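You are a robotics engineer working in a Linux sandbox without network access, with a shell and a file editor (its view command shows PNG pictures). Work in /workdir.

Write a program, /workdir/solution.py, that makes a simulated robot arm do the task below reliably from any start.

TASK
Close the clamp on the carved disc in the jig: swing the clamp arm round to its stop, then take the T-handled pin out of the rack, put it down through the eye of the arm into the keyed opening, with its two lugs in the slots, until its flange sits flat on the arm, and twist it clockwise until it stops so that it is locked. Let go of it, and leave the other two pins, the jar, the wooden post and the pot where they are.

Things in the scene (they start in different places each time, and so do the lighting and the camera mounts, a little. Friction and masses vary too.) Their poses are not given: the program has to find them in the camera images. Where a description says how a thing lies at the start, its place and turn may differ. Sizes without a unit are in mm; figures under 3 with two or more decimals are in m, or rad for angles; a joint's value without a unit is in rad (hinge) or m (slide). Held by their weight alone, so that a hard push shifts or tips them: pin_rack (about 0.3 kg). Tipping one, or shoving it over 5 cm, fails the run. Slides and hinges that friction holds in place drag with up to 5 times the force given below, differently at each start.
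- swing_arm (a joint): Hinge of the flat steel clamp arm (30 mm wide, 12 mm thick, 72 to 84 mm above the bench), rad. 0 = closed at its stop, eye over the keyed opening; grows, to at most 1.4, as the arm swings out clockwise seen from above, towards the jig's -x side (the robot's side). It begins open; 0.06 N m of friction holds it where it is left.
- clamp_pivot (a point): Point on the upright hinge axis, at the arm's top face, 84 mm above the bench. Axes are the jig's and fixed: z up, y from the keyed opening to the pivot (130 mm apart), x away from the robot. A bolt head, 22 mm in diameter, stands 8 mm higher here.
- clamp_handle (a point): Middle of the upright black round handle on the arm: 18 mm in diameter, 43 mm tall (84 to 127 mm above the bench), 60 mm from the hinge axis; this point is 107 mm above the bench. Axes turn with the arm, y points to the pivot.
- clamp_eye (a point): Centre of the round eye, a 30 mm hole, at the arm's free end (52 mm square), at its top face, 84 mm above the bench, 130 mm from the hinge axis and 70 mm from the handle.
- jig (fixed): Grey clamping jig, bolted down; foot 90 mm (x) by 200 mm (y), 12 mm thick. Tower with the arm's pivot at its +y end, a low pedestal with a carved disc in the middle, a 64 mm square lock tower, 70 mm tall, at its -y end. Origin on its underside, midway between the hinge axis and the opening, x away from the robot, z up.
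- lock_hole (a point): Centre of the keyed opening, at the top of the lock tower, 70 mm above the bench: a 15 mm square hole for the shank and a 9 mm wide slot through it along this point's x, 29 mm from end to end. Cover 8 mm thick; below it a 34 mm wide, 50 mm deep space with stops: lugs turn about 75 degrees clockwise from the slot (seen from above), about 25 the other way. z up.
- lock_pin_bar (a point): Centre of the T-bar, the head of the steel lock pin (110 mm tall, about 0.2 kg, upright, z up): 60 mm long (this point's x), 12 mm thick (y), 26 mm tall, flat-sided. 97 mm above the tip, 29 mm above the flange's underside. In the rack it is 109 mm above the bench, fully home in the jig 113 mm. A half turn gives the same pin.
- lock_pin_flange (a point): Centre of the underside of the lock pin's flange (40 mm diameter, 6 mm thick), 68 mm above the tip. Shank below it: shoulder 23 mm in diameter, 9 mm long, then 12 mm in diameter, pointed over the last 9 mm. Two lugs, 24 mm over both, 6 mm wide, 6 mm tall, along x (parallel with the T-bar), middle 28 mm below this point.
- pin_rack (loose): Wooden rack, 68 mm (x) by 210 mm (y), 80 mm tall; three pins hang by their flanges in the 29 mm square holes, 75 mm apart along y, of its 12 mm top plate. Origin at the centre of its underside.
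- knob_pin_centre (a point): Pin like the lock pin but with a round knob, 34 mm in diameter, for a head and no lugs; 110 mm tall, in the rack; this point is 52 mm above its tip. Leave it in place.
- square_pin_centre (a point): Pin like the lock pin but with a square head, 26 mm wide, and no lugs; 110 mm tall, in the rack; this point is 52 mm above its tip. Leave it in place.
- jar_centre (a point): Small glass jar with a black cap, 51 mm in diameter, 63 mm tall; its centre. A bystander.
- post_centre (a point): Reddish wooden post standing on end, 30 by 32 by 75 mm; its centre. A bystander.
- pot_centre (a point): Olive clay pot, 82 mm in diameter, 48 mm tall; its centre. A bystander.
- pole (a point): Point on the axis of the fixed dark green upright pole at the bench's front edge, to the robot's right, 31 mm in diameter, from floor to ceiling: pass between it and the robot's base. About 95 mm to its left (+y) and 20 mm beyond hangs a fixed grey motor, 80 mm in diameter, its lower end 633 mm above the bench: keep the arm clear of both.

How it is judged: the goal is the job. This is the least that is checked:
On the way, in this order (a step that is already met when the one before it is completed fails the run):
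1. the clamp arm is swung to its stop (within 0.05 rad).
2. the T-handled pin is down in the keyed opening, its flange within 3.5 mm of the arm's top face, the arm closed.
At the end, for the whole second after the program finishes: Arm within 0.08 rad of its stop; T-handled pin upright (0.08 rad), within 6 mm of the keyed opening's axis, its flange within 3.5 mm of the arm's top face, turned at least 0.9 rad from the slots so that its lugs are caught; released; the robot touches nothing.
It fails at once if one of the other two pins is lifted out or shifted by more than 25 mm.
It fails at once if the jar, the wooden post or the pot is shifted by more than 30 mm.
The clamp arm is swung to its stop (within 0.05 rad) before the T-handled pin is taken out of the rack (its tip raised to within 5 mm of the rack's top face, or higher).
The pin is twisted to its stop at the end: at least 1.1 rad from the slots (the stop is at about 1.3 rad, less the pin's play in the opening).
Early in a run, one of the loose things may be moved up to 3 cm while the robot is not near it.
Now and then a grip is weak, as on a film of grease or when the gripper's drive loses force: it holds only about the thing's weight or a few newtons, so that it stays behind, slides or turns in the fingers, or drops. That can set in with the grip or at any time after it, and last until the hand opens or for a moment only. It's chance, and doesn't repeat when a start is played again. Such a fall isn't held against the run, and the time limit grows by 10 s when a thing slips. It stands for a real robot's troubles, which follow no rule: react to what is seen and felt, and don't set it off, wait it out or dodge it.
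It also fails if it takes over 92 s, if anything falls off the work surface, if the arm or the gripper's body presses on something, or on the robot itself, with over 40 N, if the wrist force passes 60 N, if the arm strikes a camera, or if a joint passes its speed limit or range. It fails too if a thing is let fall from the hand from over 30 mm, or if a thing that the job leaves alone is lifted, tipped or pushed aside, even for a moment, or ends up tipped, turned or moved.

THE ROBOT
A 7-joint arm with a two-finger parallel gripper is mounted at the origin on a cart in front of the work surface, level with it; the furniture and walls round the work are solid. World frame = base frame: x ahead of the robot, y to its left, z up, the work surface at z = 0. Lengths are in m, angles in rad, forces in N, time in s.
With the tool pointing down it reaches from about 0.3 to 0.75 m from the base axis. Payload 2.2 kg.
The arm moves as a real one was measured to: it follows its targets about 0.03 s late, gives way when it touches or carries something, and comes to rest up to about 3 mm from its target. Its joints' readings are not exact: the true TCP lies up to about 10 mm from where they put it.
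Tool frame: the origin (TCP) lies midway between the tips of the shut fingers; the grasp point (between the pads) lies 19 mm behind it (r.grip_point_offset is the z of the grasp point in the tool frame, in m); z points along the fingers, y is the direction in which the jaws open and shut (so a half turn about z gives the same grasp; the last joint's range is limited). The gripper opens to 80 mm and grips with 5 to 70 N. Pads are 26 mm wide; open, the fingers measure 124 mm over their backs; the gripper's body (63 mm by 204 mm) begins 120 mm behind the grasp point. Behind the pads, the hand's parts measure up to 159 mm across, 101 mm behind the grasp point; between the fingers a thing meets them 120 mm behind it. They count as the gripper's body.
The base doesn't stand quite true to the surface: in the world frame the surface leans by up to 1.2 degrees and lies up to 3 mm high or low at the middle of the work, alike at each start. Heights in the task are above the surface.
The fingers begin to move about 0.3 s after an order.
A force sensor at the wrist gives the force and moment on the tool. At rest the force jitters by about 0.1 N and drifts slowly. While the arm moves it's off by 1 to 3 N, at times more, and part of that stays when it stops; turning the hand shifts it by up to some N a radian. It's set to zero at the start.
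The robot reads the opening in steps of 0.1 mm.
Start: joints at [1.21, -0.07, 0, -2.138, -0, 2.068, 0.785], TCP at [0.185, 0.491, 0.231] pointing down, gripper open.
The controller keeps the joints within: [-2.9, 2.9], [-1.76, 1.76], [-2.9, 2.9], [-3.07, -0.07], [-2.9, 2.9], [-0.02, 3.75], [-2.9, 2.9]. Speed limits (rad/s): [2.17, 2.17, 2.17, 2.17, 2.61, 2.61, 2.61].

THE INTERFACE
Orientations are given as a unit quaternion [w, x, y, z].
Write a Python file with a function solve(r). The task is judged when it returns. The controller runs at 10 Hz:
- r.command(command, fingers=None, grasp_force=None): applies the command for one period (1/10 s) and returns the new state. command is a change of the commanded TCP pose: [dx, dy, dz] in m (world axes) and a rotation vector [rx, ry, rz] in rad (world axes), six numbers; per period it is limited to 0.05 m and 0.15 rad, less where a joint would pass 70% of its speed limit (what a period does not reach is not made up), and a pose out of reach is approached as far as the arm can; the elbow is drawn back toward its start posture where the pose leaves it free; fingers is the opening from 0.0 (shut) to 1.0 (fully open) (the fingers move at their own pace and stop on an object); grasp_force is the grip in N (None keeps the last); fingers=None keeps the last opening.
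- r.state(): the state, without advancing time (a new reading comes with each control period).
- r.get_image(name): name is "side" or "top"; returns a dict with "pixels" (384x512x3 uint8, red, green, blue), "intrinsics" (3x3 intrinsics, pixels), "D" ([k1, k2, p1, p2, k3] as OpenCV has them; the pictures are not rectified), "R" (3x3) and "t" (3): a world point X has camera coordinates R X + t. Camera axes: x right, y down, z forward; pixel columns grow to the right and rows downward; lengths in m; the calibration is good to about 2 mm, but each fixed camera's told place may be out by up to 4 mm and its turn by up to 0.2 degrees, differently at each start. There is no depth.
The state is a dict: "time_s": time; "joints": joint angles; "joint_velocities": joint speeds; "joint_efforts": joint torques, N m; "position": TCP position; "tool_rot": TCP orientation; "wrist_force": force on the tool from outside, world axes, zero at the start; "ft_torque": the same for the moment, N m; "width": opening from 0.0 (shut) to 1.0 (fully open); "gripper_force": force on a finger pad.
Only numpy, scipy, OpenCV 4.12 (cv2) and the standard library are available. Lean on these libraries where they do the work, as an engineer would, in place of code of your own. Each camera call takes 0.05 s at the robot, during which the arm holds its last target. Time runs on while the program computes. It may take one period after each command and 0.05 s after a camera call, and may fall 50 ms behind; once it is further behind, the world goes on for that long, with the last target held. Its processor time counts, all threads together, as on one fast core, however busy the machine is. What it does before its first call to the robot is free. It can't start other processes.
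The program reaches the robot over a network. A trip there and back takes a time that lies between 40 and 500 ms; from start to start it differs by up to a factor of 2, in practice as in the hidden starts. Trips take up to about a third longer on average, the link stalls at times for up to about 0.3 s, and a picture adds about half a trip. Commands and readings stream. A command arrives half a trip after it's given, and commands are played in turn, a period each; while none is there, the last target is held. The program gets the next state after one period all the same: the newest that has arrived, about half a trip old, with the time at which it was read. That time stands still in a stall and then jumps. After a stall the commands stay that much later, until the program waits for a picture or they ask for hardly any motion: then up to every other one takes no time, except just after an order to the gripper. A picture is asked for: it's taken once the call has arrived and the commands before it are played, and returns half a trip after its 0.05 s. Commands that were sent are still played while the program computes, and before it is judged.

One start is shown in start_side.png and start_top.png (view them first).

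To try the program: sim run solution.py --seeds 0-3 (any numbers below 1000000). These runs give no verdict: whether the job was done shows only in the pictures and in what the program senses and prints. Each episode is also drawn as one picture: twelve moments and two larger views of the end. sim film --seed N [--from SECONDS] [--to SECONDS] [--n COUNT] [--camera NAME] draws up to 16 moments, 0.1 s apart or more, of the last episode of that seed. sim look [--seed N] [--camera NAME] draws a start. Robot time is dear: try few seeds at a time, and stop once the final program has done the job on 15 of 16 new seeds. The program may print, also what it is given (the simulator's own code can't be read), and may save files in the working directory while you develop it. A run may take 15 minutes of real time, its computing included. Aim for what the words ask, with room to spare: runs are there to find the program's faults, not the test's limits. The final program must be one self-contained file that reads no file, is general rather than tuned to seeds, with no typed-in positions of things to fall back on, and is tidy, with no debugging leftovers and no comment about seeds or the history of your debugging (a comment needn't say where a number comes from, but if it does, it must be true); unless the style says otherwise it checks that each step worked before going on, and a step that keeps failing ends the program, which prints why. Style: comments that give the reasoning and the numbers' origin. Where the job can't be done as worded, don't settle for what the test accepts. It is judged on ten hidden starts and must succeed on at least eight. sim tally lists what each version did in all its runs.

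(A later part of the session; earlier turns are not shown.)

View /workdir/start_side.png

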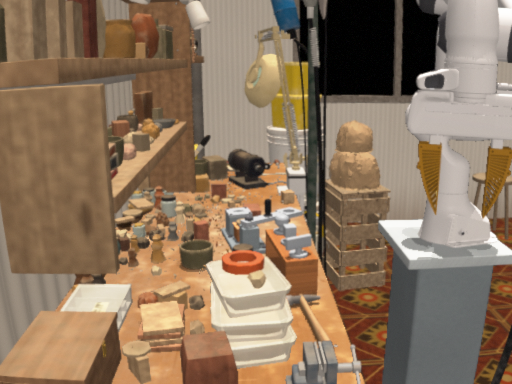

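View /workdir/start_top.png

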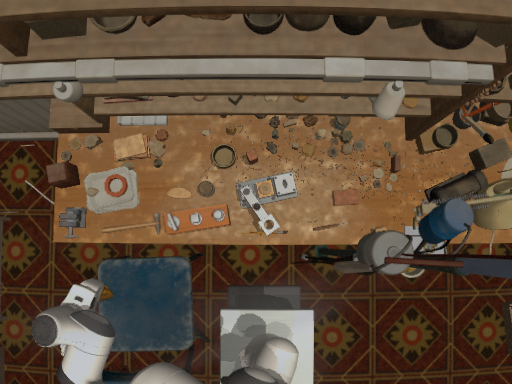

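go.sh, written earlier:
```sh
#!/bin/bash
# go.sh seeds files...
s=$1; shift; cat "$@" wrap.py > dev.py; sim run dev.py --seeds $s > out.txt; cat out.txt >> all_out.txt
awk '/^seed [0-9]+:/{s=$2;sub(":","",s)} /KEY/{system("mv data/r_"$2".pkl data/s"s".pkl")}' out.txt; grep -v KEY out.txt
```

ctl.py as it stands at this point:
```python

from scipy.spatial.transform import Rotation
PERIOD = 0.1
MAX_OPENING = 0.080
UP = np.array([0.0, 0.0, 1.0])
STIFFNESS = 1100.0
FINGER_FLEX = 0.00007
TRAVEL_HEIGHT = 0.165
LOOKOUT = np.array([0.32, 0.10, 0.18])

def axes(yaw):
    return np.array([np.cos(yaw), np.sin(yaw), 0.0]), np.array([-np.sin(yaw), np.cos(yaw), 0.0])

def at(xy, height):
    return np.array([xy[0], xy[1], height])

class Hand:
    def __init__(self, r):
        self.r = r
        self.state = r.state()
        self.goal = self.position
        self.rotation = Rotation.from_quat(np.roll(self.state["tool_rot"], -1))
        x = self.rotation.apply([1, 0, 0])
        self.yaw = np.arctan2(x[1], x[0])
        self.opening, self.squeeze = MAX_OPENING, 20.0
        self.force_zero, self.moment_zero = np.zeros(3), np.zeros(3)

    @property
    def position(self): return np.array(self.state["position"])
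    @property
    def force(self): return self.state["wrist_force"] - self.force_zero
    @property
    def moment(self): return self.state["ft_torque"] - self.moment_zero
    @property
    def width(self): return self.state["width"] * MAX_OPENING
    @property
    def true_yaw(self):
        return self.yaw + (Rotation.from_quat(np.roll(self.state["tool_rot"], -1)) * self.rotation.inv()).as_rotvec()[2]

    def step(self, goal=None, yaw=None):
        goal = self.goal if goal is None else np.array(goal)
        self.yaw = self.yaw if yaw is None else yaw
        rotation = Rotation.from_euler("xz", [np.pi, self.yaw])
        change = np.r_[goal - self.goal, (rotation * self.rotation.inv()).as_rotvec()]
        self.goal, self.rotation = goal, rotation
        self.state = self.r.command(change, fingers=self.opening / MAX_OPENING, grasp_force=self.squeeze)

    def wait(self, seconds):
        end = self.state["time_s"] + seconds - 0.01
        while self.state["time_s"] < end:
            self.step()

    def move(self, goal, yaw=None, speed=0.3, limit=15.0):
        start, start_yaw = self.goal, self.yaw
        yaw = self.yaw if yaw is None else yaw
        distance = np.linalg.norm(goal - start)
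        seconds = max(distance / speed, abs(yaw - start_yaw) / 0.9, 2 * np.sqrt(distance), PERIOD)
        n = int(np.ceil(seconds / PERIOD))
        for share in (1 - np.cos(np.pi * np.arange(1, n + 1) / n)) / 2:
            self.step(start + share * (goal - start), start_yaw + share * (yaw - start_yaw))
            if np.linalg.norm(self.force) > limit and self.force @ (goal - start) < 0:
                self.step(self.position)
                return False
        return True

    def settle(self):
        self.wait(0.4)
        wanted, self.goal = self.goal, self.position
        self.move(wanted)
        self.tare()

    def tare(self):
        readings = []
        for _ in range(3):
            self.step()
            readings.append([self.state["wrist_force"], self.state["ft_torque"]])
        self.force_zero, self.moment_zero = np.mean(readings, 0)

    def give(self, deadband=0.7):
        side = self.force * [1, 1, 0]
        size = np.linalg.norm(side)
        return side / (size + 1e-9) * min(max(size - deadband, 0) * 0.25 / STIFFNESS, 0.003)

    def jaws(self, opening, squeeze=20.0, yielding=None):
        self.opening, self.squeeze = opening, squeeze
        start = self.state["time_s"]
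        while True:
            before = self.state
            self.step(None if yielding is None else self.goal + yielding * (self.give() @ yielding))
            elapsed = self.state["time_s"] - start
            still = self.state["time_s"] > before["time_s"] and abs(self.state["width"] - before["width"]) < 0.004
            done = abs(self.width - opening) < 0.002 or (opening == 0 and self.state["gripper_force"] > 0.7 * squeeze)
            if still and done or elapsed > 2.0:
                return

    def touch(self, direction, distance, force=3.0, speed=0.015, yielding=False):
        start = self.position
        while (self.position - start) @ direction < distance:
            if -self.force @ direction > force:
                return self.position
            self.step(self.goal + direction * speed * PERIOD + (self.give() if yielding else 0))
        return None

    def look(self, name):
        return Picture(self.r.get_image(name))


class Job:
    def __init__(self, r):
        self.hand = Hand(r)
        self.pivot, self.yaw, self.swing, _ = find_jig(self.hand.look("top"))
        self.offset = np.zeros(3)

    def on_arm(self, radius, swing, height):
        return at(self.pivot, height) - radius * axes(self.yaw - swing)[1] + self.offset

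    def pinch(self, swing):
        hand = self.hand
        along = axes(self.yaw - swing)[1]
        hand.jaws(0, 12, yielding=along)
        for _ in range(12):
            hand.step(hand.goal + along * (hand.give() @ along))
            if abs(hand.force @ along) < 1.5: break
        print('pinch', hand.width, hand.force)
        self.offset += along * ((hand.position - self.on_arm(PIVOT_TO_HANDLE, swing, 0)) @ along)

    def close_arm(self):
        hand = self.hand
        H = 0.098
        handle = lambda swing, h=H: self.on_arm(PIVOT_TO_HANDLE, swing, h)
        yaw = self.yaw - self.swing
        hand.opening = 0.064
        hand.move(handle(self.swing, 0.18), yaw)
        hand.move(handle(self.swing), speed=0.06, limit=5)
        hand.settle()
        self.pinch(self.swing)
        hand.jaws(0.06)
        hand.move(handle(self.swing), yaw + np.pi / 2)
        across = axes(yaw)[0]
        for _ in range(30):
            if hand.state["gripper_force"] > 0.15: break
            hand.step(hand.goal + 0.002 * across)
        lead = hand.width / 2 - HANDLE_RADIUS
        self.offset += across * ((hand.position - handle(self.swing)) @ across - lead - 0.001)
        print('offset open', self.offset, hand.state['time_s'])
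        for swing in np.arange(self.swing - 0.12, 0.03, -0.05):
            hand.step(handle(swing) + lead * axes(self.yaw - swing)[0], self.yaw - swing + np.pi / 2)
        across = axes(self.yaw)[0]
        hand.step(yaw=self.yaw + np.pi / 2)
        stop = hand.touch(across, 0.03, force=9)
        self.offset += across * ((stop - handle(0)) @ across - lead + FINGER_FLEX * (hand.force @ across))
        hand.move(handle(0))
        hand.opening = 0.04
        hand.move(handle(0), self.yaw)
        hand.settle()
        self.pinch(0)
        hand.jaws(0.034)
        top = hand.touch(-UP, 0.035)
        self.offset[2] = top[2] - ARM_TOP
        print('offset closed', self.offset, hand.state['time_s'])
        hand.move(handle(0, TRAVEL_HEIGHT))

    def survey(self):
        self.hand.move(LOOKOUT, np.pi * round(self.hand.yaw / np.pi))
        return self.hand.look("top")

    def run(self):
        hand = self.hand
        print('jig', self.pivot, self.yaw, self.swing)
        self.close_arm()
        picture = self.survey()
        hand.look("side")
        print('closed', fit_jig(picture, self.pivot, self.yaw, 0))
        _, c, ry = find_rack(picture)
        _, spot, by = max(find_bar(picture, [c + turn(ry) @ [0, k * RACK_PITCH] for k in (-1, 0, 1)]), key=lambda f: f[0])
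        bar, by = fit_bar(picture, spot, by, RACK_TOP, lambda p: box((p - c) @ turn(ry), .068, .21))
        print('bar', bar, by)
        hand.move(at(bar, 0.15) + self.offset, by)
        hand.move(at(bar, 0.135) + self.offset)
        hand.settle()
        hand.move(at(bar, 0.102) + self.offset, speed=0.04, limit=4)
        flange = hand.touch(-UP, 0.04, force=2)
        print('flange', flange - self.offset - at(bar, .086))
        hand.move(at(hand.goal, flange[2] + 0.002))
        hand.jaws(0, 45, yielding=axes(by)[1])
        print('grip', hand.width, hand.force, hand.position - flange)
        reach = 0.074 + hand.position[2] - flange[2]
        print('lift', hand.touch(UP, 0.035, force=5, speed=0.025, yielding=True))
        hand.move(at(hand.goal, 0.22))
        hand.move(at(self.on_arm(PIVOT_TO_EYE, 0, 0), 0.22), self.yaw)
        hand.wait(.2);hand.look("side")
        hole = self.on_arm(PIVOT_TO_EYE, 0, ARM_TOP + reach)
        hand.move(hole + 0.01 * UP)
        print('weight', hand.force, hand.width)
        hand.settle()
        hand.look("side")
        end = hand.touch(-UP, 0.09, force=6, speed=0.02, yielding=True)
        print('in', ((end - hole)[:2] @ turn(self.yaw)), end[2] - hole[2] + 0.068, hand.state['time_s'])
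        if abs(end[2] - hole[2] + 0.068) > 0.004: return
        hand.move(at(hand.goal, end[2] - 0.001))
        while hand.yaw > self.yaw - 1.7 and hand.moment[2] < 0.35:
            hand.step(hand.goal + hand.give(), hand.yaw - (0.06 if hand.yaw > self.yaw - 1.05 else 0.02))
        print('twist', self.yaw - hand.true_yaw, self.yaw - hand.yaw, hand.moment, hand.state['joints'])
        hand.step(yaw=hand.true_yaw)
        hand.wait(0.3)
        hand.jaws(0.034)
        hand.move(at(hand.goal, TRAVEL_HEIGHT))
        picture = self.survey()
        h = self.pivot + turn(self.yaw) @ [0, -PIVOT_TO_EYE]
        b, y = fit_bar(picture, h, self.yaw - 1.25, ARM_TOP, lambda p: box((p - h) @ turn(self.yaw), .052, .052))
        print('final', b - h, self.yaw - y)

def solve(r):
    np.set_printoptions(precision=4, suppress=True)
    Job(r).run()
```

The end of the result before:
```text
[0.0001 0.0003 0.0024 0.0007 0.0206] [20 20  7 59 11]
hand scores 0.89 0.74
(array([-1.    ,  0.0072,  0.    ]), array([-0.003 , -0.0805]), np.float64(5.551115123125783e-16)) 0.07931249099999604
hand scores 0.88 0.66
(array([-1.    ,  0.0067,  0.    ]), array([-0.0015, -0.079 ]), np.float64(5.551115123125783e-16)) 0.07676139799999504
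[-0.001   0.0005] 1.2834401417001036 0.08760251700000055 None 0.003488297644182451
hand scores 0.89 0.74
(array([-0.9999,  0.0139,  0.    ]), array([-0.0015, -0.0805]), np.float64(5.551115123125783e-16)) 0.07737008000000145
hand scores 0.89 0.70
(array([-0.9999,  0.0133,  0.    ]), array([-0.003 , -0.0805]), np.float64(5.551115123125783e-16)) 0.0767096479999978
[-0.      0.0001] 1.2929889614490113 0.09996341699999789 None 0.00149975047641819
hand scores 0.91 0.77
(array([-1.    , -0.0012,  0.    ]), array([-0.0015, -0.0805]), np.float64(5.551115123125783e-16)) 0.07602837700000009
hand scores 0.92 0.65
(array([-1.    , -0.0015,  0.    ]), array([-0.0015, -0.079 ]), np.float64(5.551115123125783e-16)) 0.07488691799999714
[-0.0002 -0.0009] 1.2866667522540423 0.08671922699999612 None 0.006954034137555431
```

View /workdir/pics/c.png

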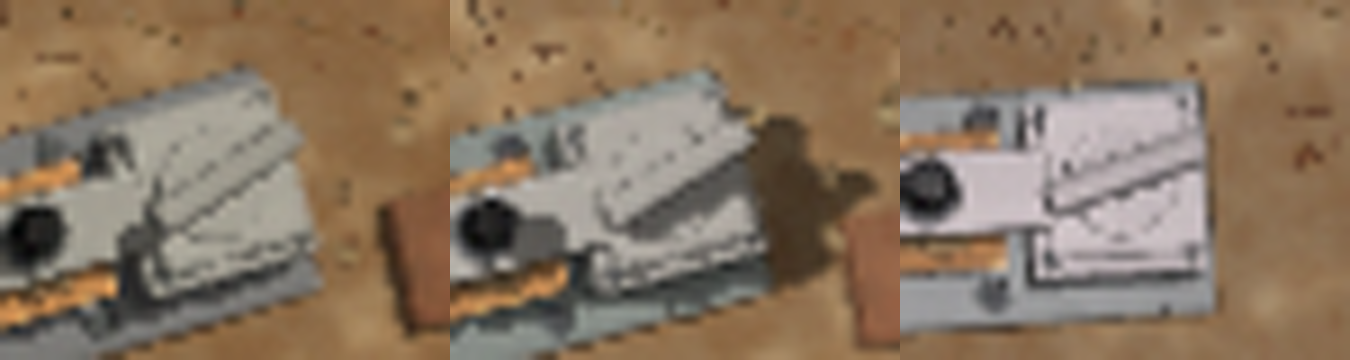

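```bash
cd /workdir; cat > part2.py <<'E'


# ---------------------------------------------------------------------------------------- moving

PERIOD = 0.1
FULL_OPENING = 0.080
STIFFNESS = 1100.0  # N/m with which the arm gives way, measured by pushing on the handle
FINGER_FLEX = 0.00007  # m/N by which a pad gives way, from the same push
SHELF_LIMIT = 0.745  # keep the hand short of this x: both cameras put the edge of a shelf at 0.749


class Hand:
    """The gripper, pointing down. Keeps count of the commanded pose, which the robot takes as changes."""

    def __init__(self, robot):
        self.robot = robot
        self.state = robot.state()
        self.goal, self.goal_rotation = self.position, self.rotation
        x = self.rotation.apply([1, 0, 0])
        self.yaw = np.arctan2(x[1], x[0])  # the jaws close along y_axis(yaw)
        self.pitch = 0.0  # about the jaws' axis
        self.opening, self.squeeze = FULL_OPENING, 20.0
        self.force_zero, self.moment_zero = np.zeros(3), np.zeros(3)
        self.holding = False

    @property
    def position(self):
        return np.array(self.state["position"])

    @property
    def rotation(self):
        return Rotation.from_quat(np.roll(self.state["tool_rot"], -1))

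    @property
    def actual_yaw(self):
        return self.yaw + (self.rotation * self.goal_rotation.inv()).as_rotvec()[2]

    @property
    def force(self):
        return self.state["wrist_force"] - self.force_zero

    @property
    def moment(self):
        return self.state["ft_torque"] - self.moment_zero

    @property
    def width(self):
        return self.state["width"] * FULL_OPENING

    @property
    def time(self):
        return self.state["time_s"]

    def step(self, goal=None, yaw=None):
        """One control period toward the given pose; raises if the pin has left the fingers."""
        goal = self.goal if goal is None else goal
        self.yaw = self.yaw if yaw is None else yaw
        # The 204 mm long body is level with the shelf, some 0.16 m above the tips: lean back to clear it.
        front = goal[0] + 0.102 * abs(np.sin(self.yaw)) + 0.02 * abs(np.cos(self.yaw))
        lean = max(front - SHELF_LIMIT, 0) / 0.16
        rotation = Rotation.from_euler("y", -lean) * Rotation.from_euler("xyz", [np.pi, self.pitch, self.yaw])
        change = np.r_[goal - self.goal, (rotation * self.goal_rotation.inv()).as_rotvec()]
        self.goal, self.goal_rotation = goal, rotation
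        self.state = self.robot.command(change, fingers=self.opening / FULL_OPENING, grasp_force=self.squeeze)
        if self.holding and self.width < 0.005:
            self.holding = False
            raise Setback("the pin slipped out of the fingers")

    def wait(self, seconds):
        """Hold still by the robot's clock, so that a stalled link does not cut the wait short."""
        end = self.time + seconds - PERIOD / 2
        while self.time < end:
            self.step()

    def move(self, goal, yaw=None, speed=0.3, limit=15.0):
        """Glide in a straight line; stop and raise if more than `limit` N opposes the motion.

        2.7 sqrt(distance) keeps the acceleration under 0.7 m/s^2, so the arm hardly overshoots. The mean
        speeds keep the joints under the controller's cap, beyond which commanded motion would be lost.
        """
        start, start_yaw = self.goal, self.yaw
        yaw = start_yaw if yaw is None else yaw
        distance = np.linalg.norm(goal - start)
        seconds = max(distance / speed, abs(yaw - start_yaw) / 0.9, 2.7 * np.sqrt(distance), PERIOD)
        n = int(np.ceil(seconds / PERIOD))
        for share in (1 - np.cos(np.pi * np.arange(1, n + 1) / n)) / 2:
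            self.step(start + share * (goal - start), start_yaw + share * (yaw - start_yaw))
            if self.force @ (start - goal) > limit * distance:
                self.step(self.position)
                raise Setback("the hand met something on its way")

    def settle(self):
        """Come to rest in free air, zero the drifting force sensor and make up any shortfall of the arm."""
        self.wait(0.3)
        readings = []
        for _ in range(3):
            self.wait(PERIOD)
            readings.append([self.state["wrist_force"], self.state["ft_torque"], self.position])
        self.force_zero, self.moment_zero, reached = np.mean(readings, axis=0)
        if np.linalg.norm(self.goal - reached) > 0.0015:  # smaller corrections are lost in joint friction
            wanted, self.goal = self.goal, reached
            self.move(wanted)

    def give(self):
        """A sideways step that relieves side load beyond the sensor's error when creeping (0.7 N).

        It relieves a quarter a period, which is stable with readings up to three periods late.
        """
        side = self.force * [1, 1, 0]
        load = max(np.linalg.norm(side), 0.7)
        return side / load * min(0.25 * (load - 0.7) / STIFFNESS, 0.003)

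    def touch(self, direction, distance, force, speed=0.015, yielding=False):
        """Creep until `force` N opposes the motion; return the place, or None after `distance` without it.

        At 15 mm/s the 0.3 s it takes to react adds some 5 N. The target never runs more than 20 mm
        (22 N) ahead of the reading, which bounds the push while the link stalls.
        """
        start, end = self.position, self.time + distance / speed + 3
        while (self.position - start) @ direction < distance and self.time < end:
            if -self.force @ direction > force:
                return self.position
            advance = speed * PERIOD if (self.goal - self.position) @ direction < 0.02 else 0
            self.step(self.goal + advance * direction + (self.give() if yielding else 0))
        return None

    def open(self, opening):
        self.holding, self.opening = False, opening
        end = self.time + 2
        while abs(self.width - opening) > 0.002 and self.time < end:
            self.step()

    def grip(self, squeeze):
        """Close, giving way along the jaws so that the hand centres on the thing instead of dragging it."""
        self.opening, self.squeeze = 0.0, squeeze
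        jaws, start, calm = y_axis(self.yaw), self.time, 0
        while calm < 2 and self.time < start + 3.5:
            width, time = self.width, self.time
            self.step(self.goal + jaws * (self.give() @ jaws))
            closed = self.time > max(time, start + 0.8) and abs(self.width - width) < 0.0005
            calm = calm + 1 if closed and abs(self.force @ jaws) < 2 else 0


def wrist_angle(place, yaw):
    """The last joint's angle with the hand upright; at the start it is 0.785 with the yaw equal to the bearing."""
    return 0.785 + np.arctan2(place[1], place[0]) - yaw


# --------------------------------------------------------------------------------------- the job

LOOKOUT = np.array([0.32, 0.10, 0.18])  # the arm hides none of the bench here and is well clear of the pole
CLEAR_HEIGHT = 0.165  # fingertips above everything, even a pin that has stuck on its lugs (143 mm)
HANDLE_HEIGHT = 0.098  # fingertips well down the handle, yet above the arm with 13 mm of height error
CARRY_HEIGHT = 0.218  # pin's tip 15 mm above the handle; no higher, for the wrist must pass under the motor
BAR_OPENING = 0.034  # 11 mm free on each side of the bar, yet narrow enough to land on the 40 mm flange
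FLANGE_GAP = 0.002  # fingertips above the flange when gripping
TIP_DEPTH = FLANGE_TOP + FLANGE_GAP  # pin's tip below the fingertips
HOME_HEIGHT = ARM_TOP + FLANGE_THICKNESS + FLANGE_GAP  # fingertips with the pin fully home
SEEN_TIP_BIAS = np.array([-0.002, -0.004])  # what find_pin_in_hand read too much on well-held pins in trials


class GiveUp(Exception):
    """The job cannot go on; the message says why."""


class Job:
    def __init__(self, robot):
        self.robot = robot
        self.hand = Hand(robot)
        self.top = self.look("top")
        self.backdrop = None
        self.pivot, self.yaw, self.swing = find_jig(self.top)
        self.offset = np.zeros(3)  # the arm's reading of a place less the top camera's
        self.pin_yaw = None  # the bar's yaw when last held at the jig

    def look(self, camera):
        return Picture(self.robot.get_image(camera))

    def on_arm(self, radius, swing, height):
        """A point on the centre line of the clamp arm, as the robot reads it."""
        return at(self.pivot, height) - radius * y_axis(self.yaw - swing) + self.offset

    def handle(self, swing, height=HANDLE_HEIGHT):
        return self.on_arm(PIVOT_TO_HANDLE, swing, height)

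    def over_opening(self, height):
        return self.on_arm(PIVOT_TO_EYE, 0, height)

    @property
    def above_home(self):
        return self.hand.position[2] - self.offset[2] - HOME_HEIGHT

    @property
    def slot_yaw(self):
        """Hand yaw that lines the lugs up with the slots and leaves the wrist 1.5 rad for the twist."""
        return self.yaw if wrist_angle(self.over_opening(0), self.yaw - 1.5) < 2.85 else self.yaw + np.pi

    def withdraw_and_look(self):
        """Let go, rise straight up, get out of the cameras' way and take a new top picture."""
        hand = self.hand
        hand.open(max(hand.opening, BAR_OPENING))
        hand.move(at(hand.goal, max(hand.goal[2], CLEAR_HEIGHT)))
        hand.pitch = 0.0
        hand.move(LOOKOUT, np.pi if hand.yaw > np.pi / 2 else 0.0)
        self.top = self.look("top")

    # Closing the clamp

    def close_clamp(self):
        for _ in range(3):
            try:
                self.feel_for_handle()
                self.swing_to_stop()
                self.measure_closed_arm()
                felt_closed = True
            except Setback as why:
                print(f"{self.hand.time:.0f} s: {why}")
                felt_closed = False
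            self.withdraw_and_look()
            self.swing = find_swing(self.top, self.pivot, self.yaw)
            print('closed', self.swing, self.offset, self.hand.time)  # DEV
            if felt_closed and self.swing < 0.035:  # 0.05 is allowed, and the picture is good to about 0.015
                return
        raise GiveUp(f"the clamp arm could not be brought to its stop (it is seen at {self.swing:.2f} rad)")

    def correct_offset(self, direction, felt, expected):
        self.offset = self.offset + direction * ((felt - expected) @ direction)

    def pinch_handle(self, swing):
        """Pinch the handle along the arm. The hinge holds it that way, so it draws the hand to its centre."""
        self.hand.settle()
        self.hand.grip(12)
        if not 0.010 < self.hand.width < 0.022:
            raise Setback("the fingers did not close on the handle")
        self.correct_offset(y_axis(self.yaw - swing), self.hand.position, self.handle(swing))

    def feel_for_handle(self):
        """Find the offset to about 2 mm, so that the handle stays on a 26 mm pad all through the swing."""
        hand, yaw = self.hand, self.yaw - self.swing
        hand.opening = 0.064  # 23 mm free on each side of the handle
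        hand.move(self.handle(self.swing, CLEAR_HEIGHT), yaw)
        hand.move(self.handle(self.swing), speed=0.06, limit=7)
        self.pinch_handle(self.swing)
        hand.open(0.060)
        hand.move(self.handle(self.swing), yaw + np.pi / 2)

        # Across the arm the handle gives way to as little as 1 N, which the pad feels better than the wrist.
        across = x_axis(yaw)
        while hand.state["gripper_force"] < 0.15 and hand.force @ across > -3:
            if (hand.goal - self.handle(self.swing)) @ across > 0.055:
                raise Setback("the finger did not meet the handle")
            hand.step(hand.goal + 0.002 * across)
        self.correct_offset(across, self.pushed_handle(across), self.handle(self.swing))
        print('offset open', self.offset, self.swing)  # DEV

    def pushed_handle(self, across):
        """Centre of the handle while the trailing pad pushes it."""
        behind = self.hand.width / 2 - HANDLE_RADIUS - FINGER_FLEX * (self.hand.force @ across)
        return self.hand.position - behind * across

    def swing_to_stop(self):
        """Push the handle round with the inside of one finger, the hand turning with the arm."""
        hand = self.hand
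        lead = hand.width / 2 - HANDLE_RADIUS
        for swing in np.arange(self.swing - 0.1, 0.03, -0.05):  # feeling for it has pushed it some 0.1 rad
            hand.step(self.handle(swing) + lead * x_axis(self.yaw - swing), self.yaw - swing + np.pi / 2)
            if np.linalg.norm(hand.force) > 18:
                raise Setback("the clamp arm jammed on its way round")
        across = x_axis(self.yaw)
        hand.step(yaw=self.yaw + np.pi / 2)
        stop = hand.touch(across, 0.03, force=9)  # the hinge drags with at most 0.3 N m / 60 mm = 5 N
        if stop is None or abs((self.pushed_handle(across) - self.handle(0)) @ across) > 0.01:
            raise Setback("the clamp arm's stop was not felt where it should be")
        self.correct_offset(across, self.pushed_handle(across), self.handle(0))

    def measure_closed_arm(self):
        """The stop gave the offset across the arm; now get it along the arm and in height."""
        hand = self.hand
        hand.move(self.handle(0))
        hand.opening = 0.040
        hand.move(self.handle(0), self.yaw)
        self.pinch_handle(0)
        hand.open(BAR_OPENING)
        top = hand.touch(-UP, 0.035, force=3)
        if top is None:
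            raise Setback("the top of the clamp arm was not felt")
        self.correct_offset(UP, top, self.handle(0, ARM_TOP))

    # Locking it

    def lock_clamp(self):
        """Each try starts from a fresh picture, since the rack may have been moved or the pin left behind."""
        for _ in range(4):
            try:
                in_rack = find_pin_in_rack(self.top)
                if in_rack is not None:
                    self.enter_opening(*self.draw_pin(*in_rack))
                else:
                    self.grip_in_jig()
                self.push_home()
                self.twist()
            except Setback as why:
                print(f"{self.hand.time:.0f} s: {why}")
                if self.hand.holding and self.above_home > 0.025:
                    raise GiveUp("the pin is held where it cannot be let go without a fall") from why
                self.withdraw_and_look()
                continue
            self.withdraw_and_look()
            self.report()
            return
        raise GiveUp("the pin could not be locked in four tries")

    def grip_bar(self, place, yaw, lowest, highest):
        """Straddle the bar, feel for the flange's top between the two heights, and grip just above it."""
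        hand = self.hand
        hand.move(at(place, CLEAR_HEIGHT), yaw)
        hand.move(at(place, highest + 0.042))  # the bar stands 36 mm above the flange
        hand.settle()
        hand.move(at(place, highest + 0.004), speed=0.035, limit=3.5)
        flange = hand.touch(-UP, hand.position[2] - lowest, force=2, speed=0.012)
        if flange is None:
            raise Setback("the pin's flange was not felt")
        hand.move(at(hand.goal, flange[2] + FLANGE_GAP))
        hand.grip(45)  # firm enough that a few N on the tip do not turn the pin between the pads
        if not 0.007 < hand.width < 0.015:
            raise Setback("the fingers did not close on the T-bar")
        hand.holding = True

    def draw_pin(self, spot, yaw):
        """Take the pin out of the rack; return the hand's place and yaw at which it hung there."""
        hand = self.hand
        flange = at(spot, RACK_TOP + FLANGE_THICKNESS) + self.offset
        yaws = [y for y in yaw + np.pi * np.arange(-2, 3) if abs(wrist_angle(flange, y)) < 2.75]
        yaw = min(yaws, key=lambda y: abs(y - self.slot_yaw))
        self.backdrop = self.look("side")
        # The bench may lean by 1.2 degrees, which is 11 mm over the half metre from the jig.
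        self.grip_bar(flange, yaw, flange[2] - 0.011, flange[2] + 0.011)
        seat = at(hand.goal, hand.position[2])
        print('grip', hand.position - flange, hand.width, flange, yaw)  # DEV

        # A lug of a pin that hangs off centre can catch under the top plate, between 13 and 31 mm up, and
        # would lift the rack. So go slowly there, and shift along the bar if it pulls twice its weight.
        for shift in (0, 0.002, -0.002):
            hand.move(seat + shift * x_axis(yaw))
            if hand.touch(UP, 0.030, force=4.5, speed=0.02, yielding=True) is None:
                break
            print('snag', hand.force)  # DEV
        else:
            self.put_back(seat, yaw)
            raise Setback("the pin caught in the rack")
        hand.move(at(hand.goal, CARRY_HEIGHT + self.offset[2]))

        # A pin that has slid down would sweep the other pins' heads, and may be about to fall.
        seen = self.see_held_pin()
        if seen is not None and seen[0][1] < -TIP_DEPTH - 0.007:
            self.put_back(seat, yaw)
            raise Setback("the pin slid down in the fingers")
        return seat, yaw

    def put_back(self, seat, yaw):
        """Lower the held pin into its hole in the rack until the flange carries it."""
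        hand = self.hand
        hand.move(at(seat, hand.goal[2]), yaw)
        hand.touch(-UP, hand.position[2] - seat[2], force=5, speed=0.04, yielding=True)
        hand.move(at(hand.goal, hand.position[2]))

    def see_held_pin(self):
        """The tip's place from the fingertips (along the bar, up) and the pin's tilt, or None if unseen."""
        hand = self.hand
        seen = find_pin_in_hand(self.look("side"), self.backdrop, hand.goal)
        print('seen', seen and seen[1:])  # DEV
        if seen is None:
            return None
        across, tip, tilt = seen
        foreshortening = x_axis(hand.yaw) @ across
        return (tip - SEEN_TIP_BIAS) / [foreshortening, 1], tilt / foreshortening

    def enter_opening(self, rack_seat, rack_yaw):
        """Carry the pin over and lower it until its shank is in the keyed opening.

        The pointed tip finds the opening from about 6 mm off. If it lands beside it, the pin has probably
        turned in the fingers: look, set it upright and aim again, then also 5 mm to each side.
        """
        hand = self.hand
        tip, tilt = np.array([0, -TIP_DEPTH]), 0.0
        hand.move(self.over_opening(CARRY_HEIGHT), self.slot_yaw)
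        self.pin_yaw = hand.yaw
        for nudge in ((0, 0), (0, 0), (0.005, 0), (-0.005, 0), (0, 0.005), (0, -0.005)):
            along, down = tip @ turn(tilt)
            start = self.over_opening(ARM_TOP + 0.006 - down) - along * x_axis(hand.yaw)
            hand.pitch = tilt
            try:
                hand.move(start + at(turn(self.yaw) @ nudge, 0), speed=0.06, limit=5)
                hand.settle()
                hand.touch(-UP, self.above_home + 0.004, force=6, speed=0.022, yielding=True)
            except Setback:
                if not hand.holding:
                    raise
            print('in', (hand.position - self.over_opening(HOME_HEIGHT)), hand.time)  # DEV
            if self.above_home < 0.045:  # the tip meets the cover 54 mm above home, and its point is 9 mm long
                return
            print(f"{hand.time:.0f} s: the pin's tip missed the opening")
            hand.move(at(hand.goal, CARRY_HEIGHT + self.offset[2]))
            hand.pitch = 0.0
            hand.wait(0.4)
            tip, tilt = self.see_held_pin() or (tip, tilt)
        self.put_back(rack_seat, rack_yaw)
        raise Setback("the keyed opening was not found")

    def grip_in_jig(self):
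        """Take hold again of a pin that stayed in the opening, at home or up to 17 mm higher on its lugs."""
        if self.pin_yaw is None:
            raise GiveUp("the pin is neither in the rack nor in the jig")
        flange = self.over_opening(ARM_TOP + FLANGE_THICKNESS)
        self.grip_bar(flange, self.pin_yaw, flange[2] - 0.004, flange[2] + 0.020)

    def push_home(self):
        """Make sure the flange is down. While the lugs ride on the cover, rock and circle under 4 N.

        The sweeps cover a little more than the lugs' play: 1.5 mm a side, or 0.12 rad at their ends.
        """
        hand = self.hand
        for phase in np.arange(0, 7 * np.pi, 0.3):
            if self.above_home < 0.002:
                return
            press = np.clip(0.25 * (hand.force[2] - 4) / STIFFNESS, -0.002, 0.002)
            circle = 0.0012 * x_axis(2.3 * phase)
            on_cover = self.above_home > 0.014
            yaw = self.slot_yaw + 0.17 * np.sin(phase) if on_cover else hand.actual_yaw
            hand.step(hand.goal + press * UP + hand.give() + circle * on_cover,
                      hand.yaw + np.clip(yaw - hand.yaw, -0.06, 0.06))
            self.pin_yaw = hand.actual_yaw
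            if not on_cover and phase > 2 * np.pi and hand.force[2] > 3.5:
                break
        hand.move(at(hand.goal, hand.position[2]))
        raise Setback(f"the hand stopped {1000 * self.above_home:.0f} mm short of the pin's home")

    def twist(self):
        """Turn clockwise until the stop is felt, slowly near it; the hand floats on the pin's axis."""
        hand = self.hand
        hand.move(at(hand.goal, self.over_opening(HOME_HEIGHT)[2]))
        # Free turning took under 0.05 N m in trials; past the stop the moment rose by 4 N m/rad.
        while hand.moment[2] < 0.3:
            turned = self.slot_yaw - hand.yaw
            if turned > 1.6 or hand.state["joints"][6] > 2.87:
                raise Setback("the pin's stop was not felt")
            rise = max(hand.force[2] - 3, 0) * 0.25 / STIFFNESS
            hand.step(hand.goal + hand.give() + rise * UP, hand.yaw - (0.06 if turned < 1.1 else 0.02))
            self.pin_yaw = max(hand.actual_yaw, self.slot_yaw - 1.3)
        turned, width, height = self.slot_yaw - hand.actual_yaw, hand.width, self.above_home
        print('twist', turned, width, height, hand.state['joints'][6])  # DEV
        hand.move(hand.goal, hand.actual_yaw - 0.0)
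        if turned < 1.2:
            raise Setback(f"the pin jammed after {turned:.2f} rad")
        if width > 0.014 or abs(height) > 0.003:
            raise Setback("the pin moved in the fingers during the twist")

    def report(self):
        opening = self.pivot - PIVOT_TO_EYE * y_axis(self.yaw)[:2]
        axis, yaw = find_pin_in_jig(self.top, opening, self.yaw)
        print('final', axis - opening, (self.yaw - yaw) % np.pi, find_swing(self.top, self.pivot, self.yaw))


def solve(r):
    np.set_printoptions(precision=4, suppress=True)  # DEV
    try:
        job = Job(r)
        job.close_clamp()
        job.lock_clamp()
    except (Setback, GiveUp) as why:
        print(f"Stopped: {why}")
E
./go.sh 0,16,41,46 part1.py part2.py
```

```text
seed 0: ran (48.86 s, 0.49 s of it while the program computed)
  peaks (forces smoothed over 0.04 s; joint_speed as a share of its limit): {'wrist_N': 12.89, 'joint_speed': 0.51}
  printed:
    offset open [ 0.0037 -0.0015  0.    ] 1.0400915819263568
    closed 0.006493493221036269 [ 0.0043 -0.0015  0.0059] 21.4417
    grip [ 0.0003  0.0007 -0.0016] 0.01025888198757764 [ 0.5043 -0.0046  0.0919] 0.4724488255700594
    hand scores 0.83 0.68
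    seen (array([-0.006, -0.079]), np.float64(5.551115123125783e-16))
    in [ 0.0005  0.0006 -0.0015] 40.1917
    twist 1.382662612777306 0.010369192546583852 0.0001044861187930457 -0.3707488411530314
    final [-0.0003 -0.0008] 1.305315568016579 0.010764925264065401
seed 16: ran (83.12 s, 0.65 s of it while the program computed)
  peaks (forces smoothed over 0.04 s; joint_speed as a share of its limit): {'wrist_N': 16.57, 'joint_speed': 0.53}
  printed:
    offset open [ 0.0068 -0.002   0.    ] 0.9656138400387418
    closed 0.00416187224716521 [ 0.007  -0.0021  0.0022] 21.425
    grip [0.0004 0.0008 0.0041] 0.010148571428571429 [0.5942 0.0401 0.0882] -0.053726041765311816
    hand scores 0.93 0.71
    seen (array([ 0.    , -0.0775]), np.float64(5.551115123125783e-16))
    in [ 0.0004  0.0005 -0.0008] 38.5583
    twist 0.22922272810391645 0.010369192546583852 0.007956343299077115 0.6328304940056706
    40 s: the pin jammed after 0.23 rad
    53 s: the hand stopped 8 mm short of the pin's home
    66 s: the hand stopped 8 mm short of the pin's home
    78 s: the hand stopped 8 mm short of the pin's home
    Stopped: the pin could not be locked in four tries
seed 41: ran (47.48 s, 0.51 s of it while the program computed)
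  peaks (forces smoothed over 0.04 s; joint_speed as a share of its limit): {'wrist_N': 13.59, 'joint_speed': 0.52}
  printed:
    offset open [ 0.0112 -0.0019  0.    ] 1.1075880509193958
    closed 0.00402188204124863 [ 0.011  -0.002   0.0054] 21.3417
    grip [-0.0001 -0.0002 -0.0019] 0.01025888198757764 [ 0.5075 -0.2215  0.0914] -0.5630473628354138
    hand scores 0.77 0.68
    seen (array([ 0.006, -0.079]), np.float64(5.551115123125783e-16))
    in [ 0.0003 -0.0002 -0.0013] 39.1333
    twist 1.3863380499057394 0.010369192546583852 0.0009057873831917335 2.2029029786788628
    final [-0.0006  0.    ] 1.2814137860300732 0.005280258591984106
seed 46: ran (46.89 s, 0.59 s of it while the program computed)
  peaks (forces smoothed over 0.04 s; joint_speed as a share of its limit): {'wrist_N': 16.83, 'joint_speed': 0.62}
  printed:
    offset open [0.0055 0.0015 0.    ] 0.6092908252092544
    closed 0.004869559235462372 [0.0074 0.0017 0.007 ] 20.1833
    grip [ 0.0005  0.0007 -0.0028] 0.01025888198757764 [ 0.5465 -0.1648  0.093 ] 0.32445031120273704
    hand scores 0.86 0.65
    seen (array([ 0.0015, -0.079 ]), np.float64(5.551115123125783e-16))
    in [ 0.0003 -0.0002 -0.0015] 38.2417
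    twist 1.3805572500710375 0.010369192546583852 0.001668791596354663 2.2876164237501055
    final [-0.0037  0.008 ] 1.2525808855235945 0.004990693330517093
seed 0 drawn, picture: /workdir/pics/film_10_0.png
seed 16 drawn, picture: /workdir/pics/film_10_16.png
seed 41 drawn, picture: /workdir/pics/film_10_41.png
seed 46 drawn, picture: /workdir/pics/film_10_46.png
4 run
```

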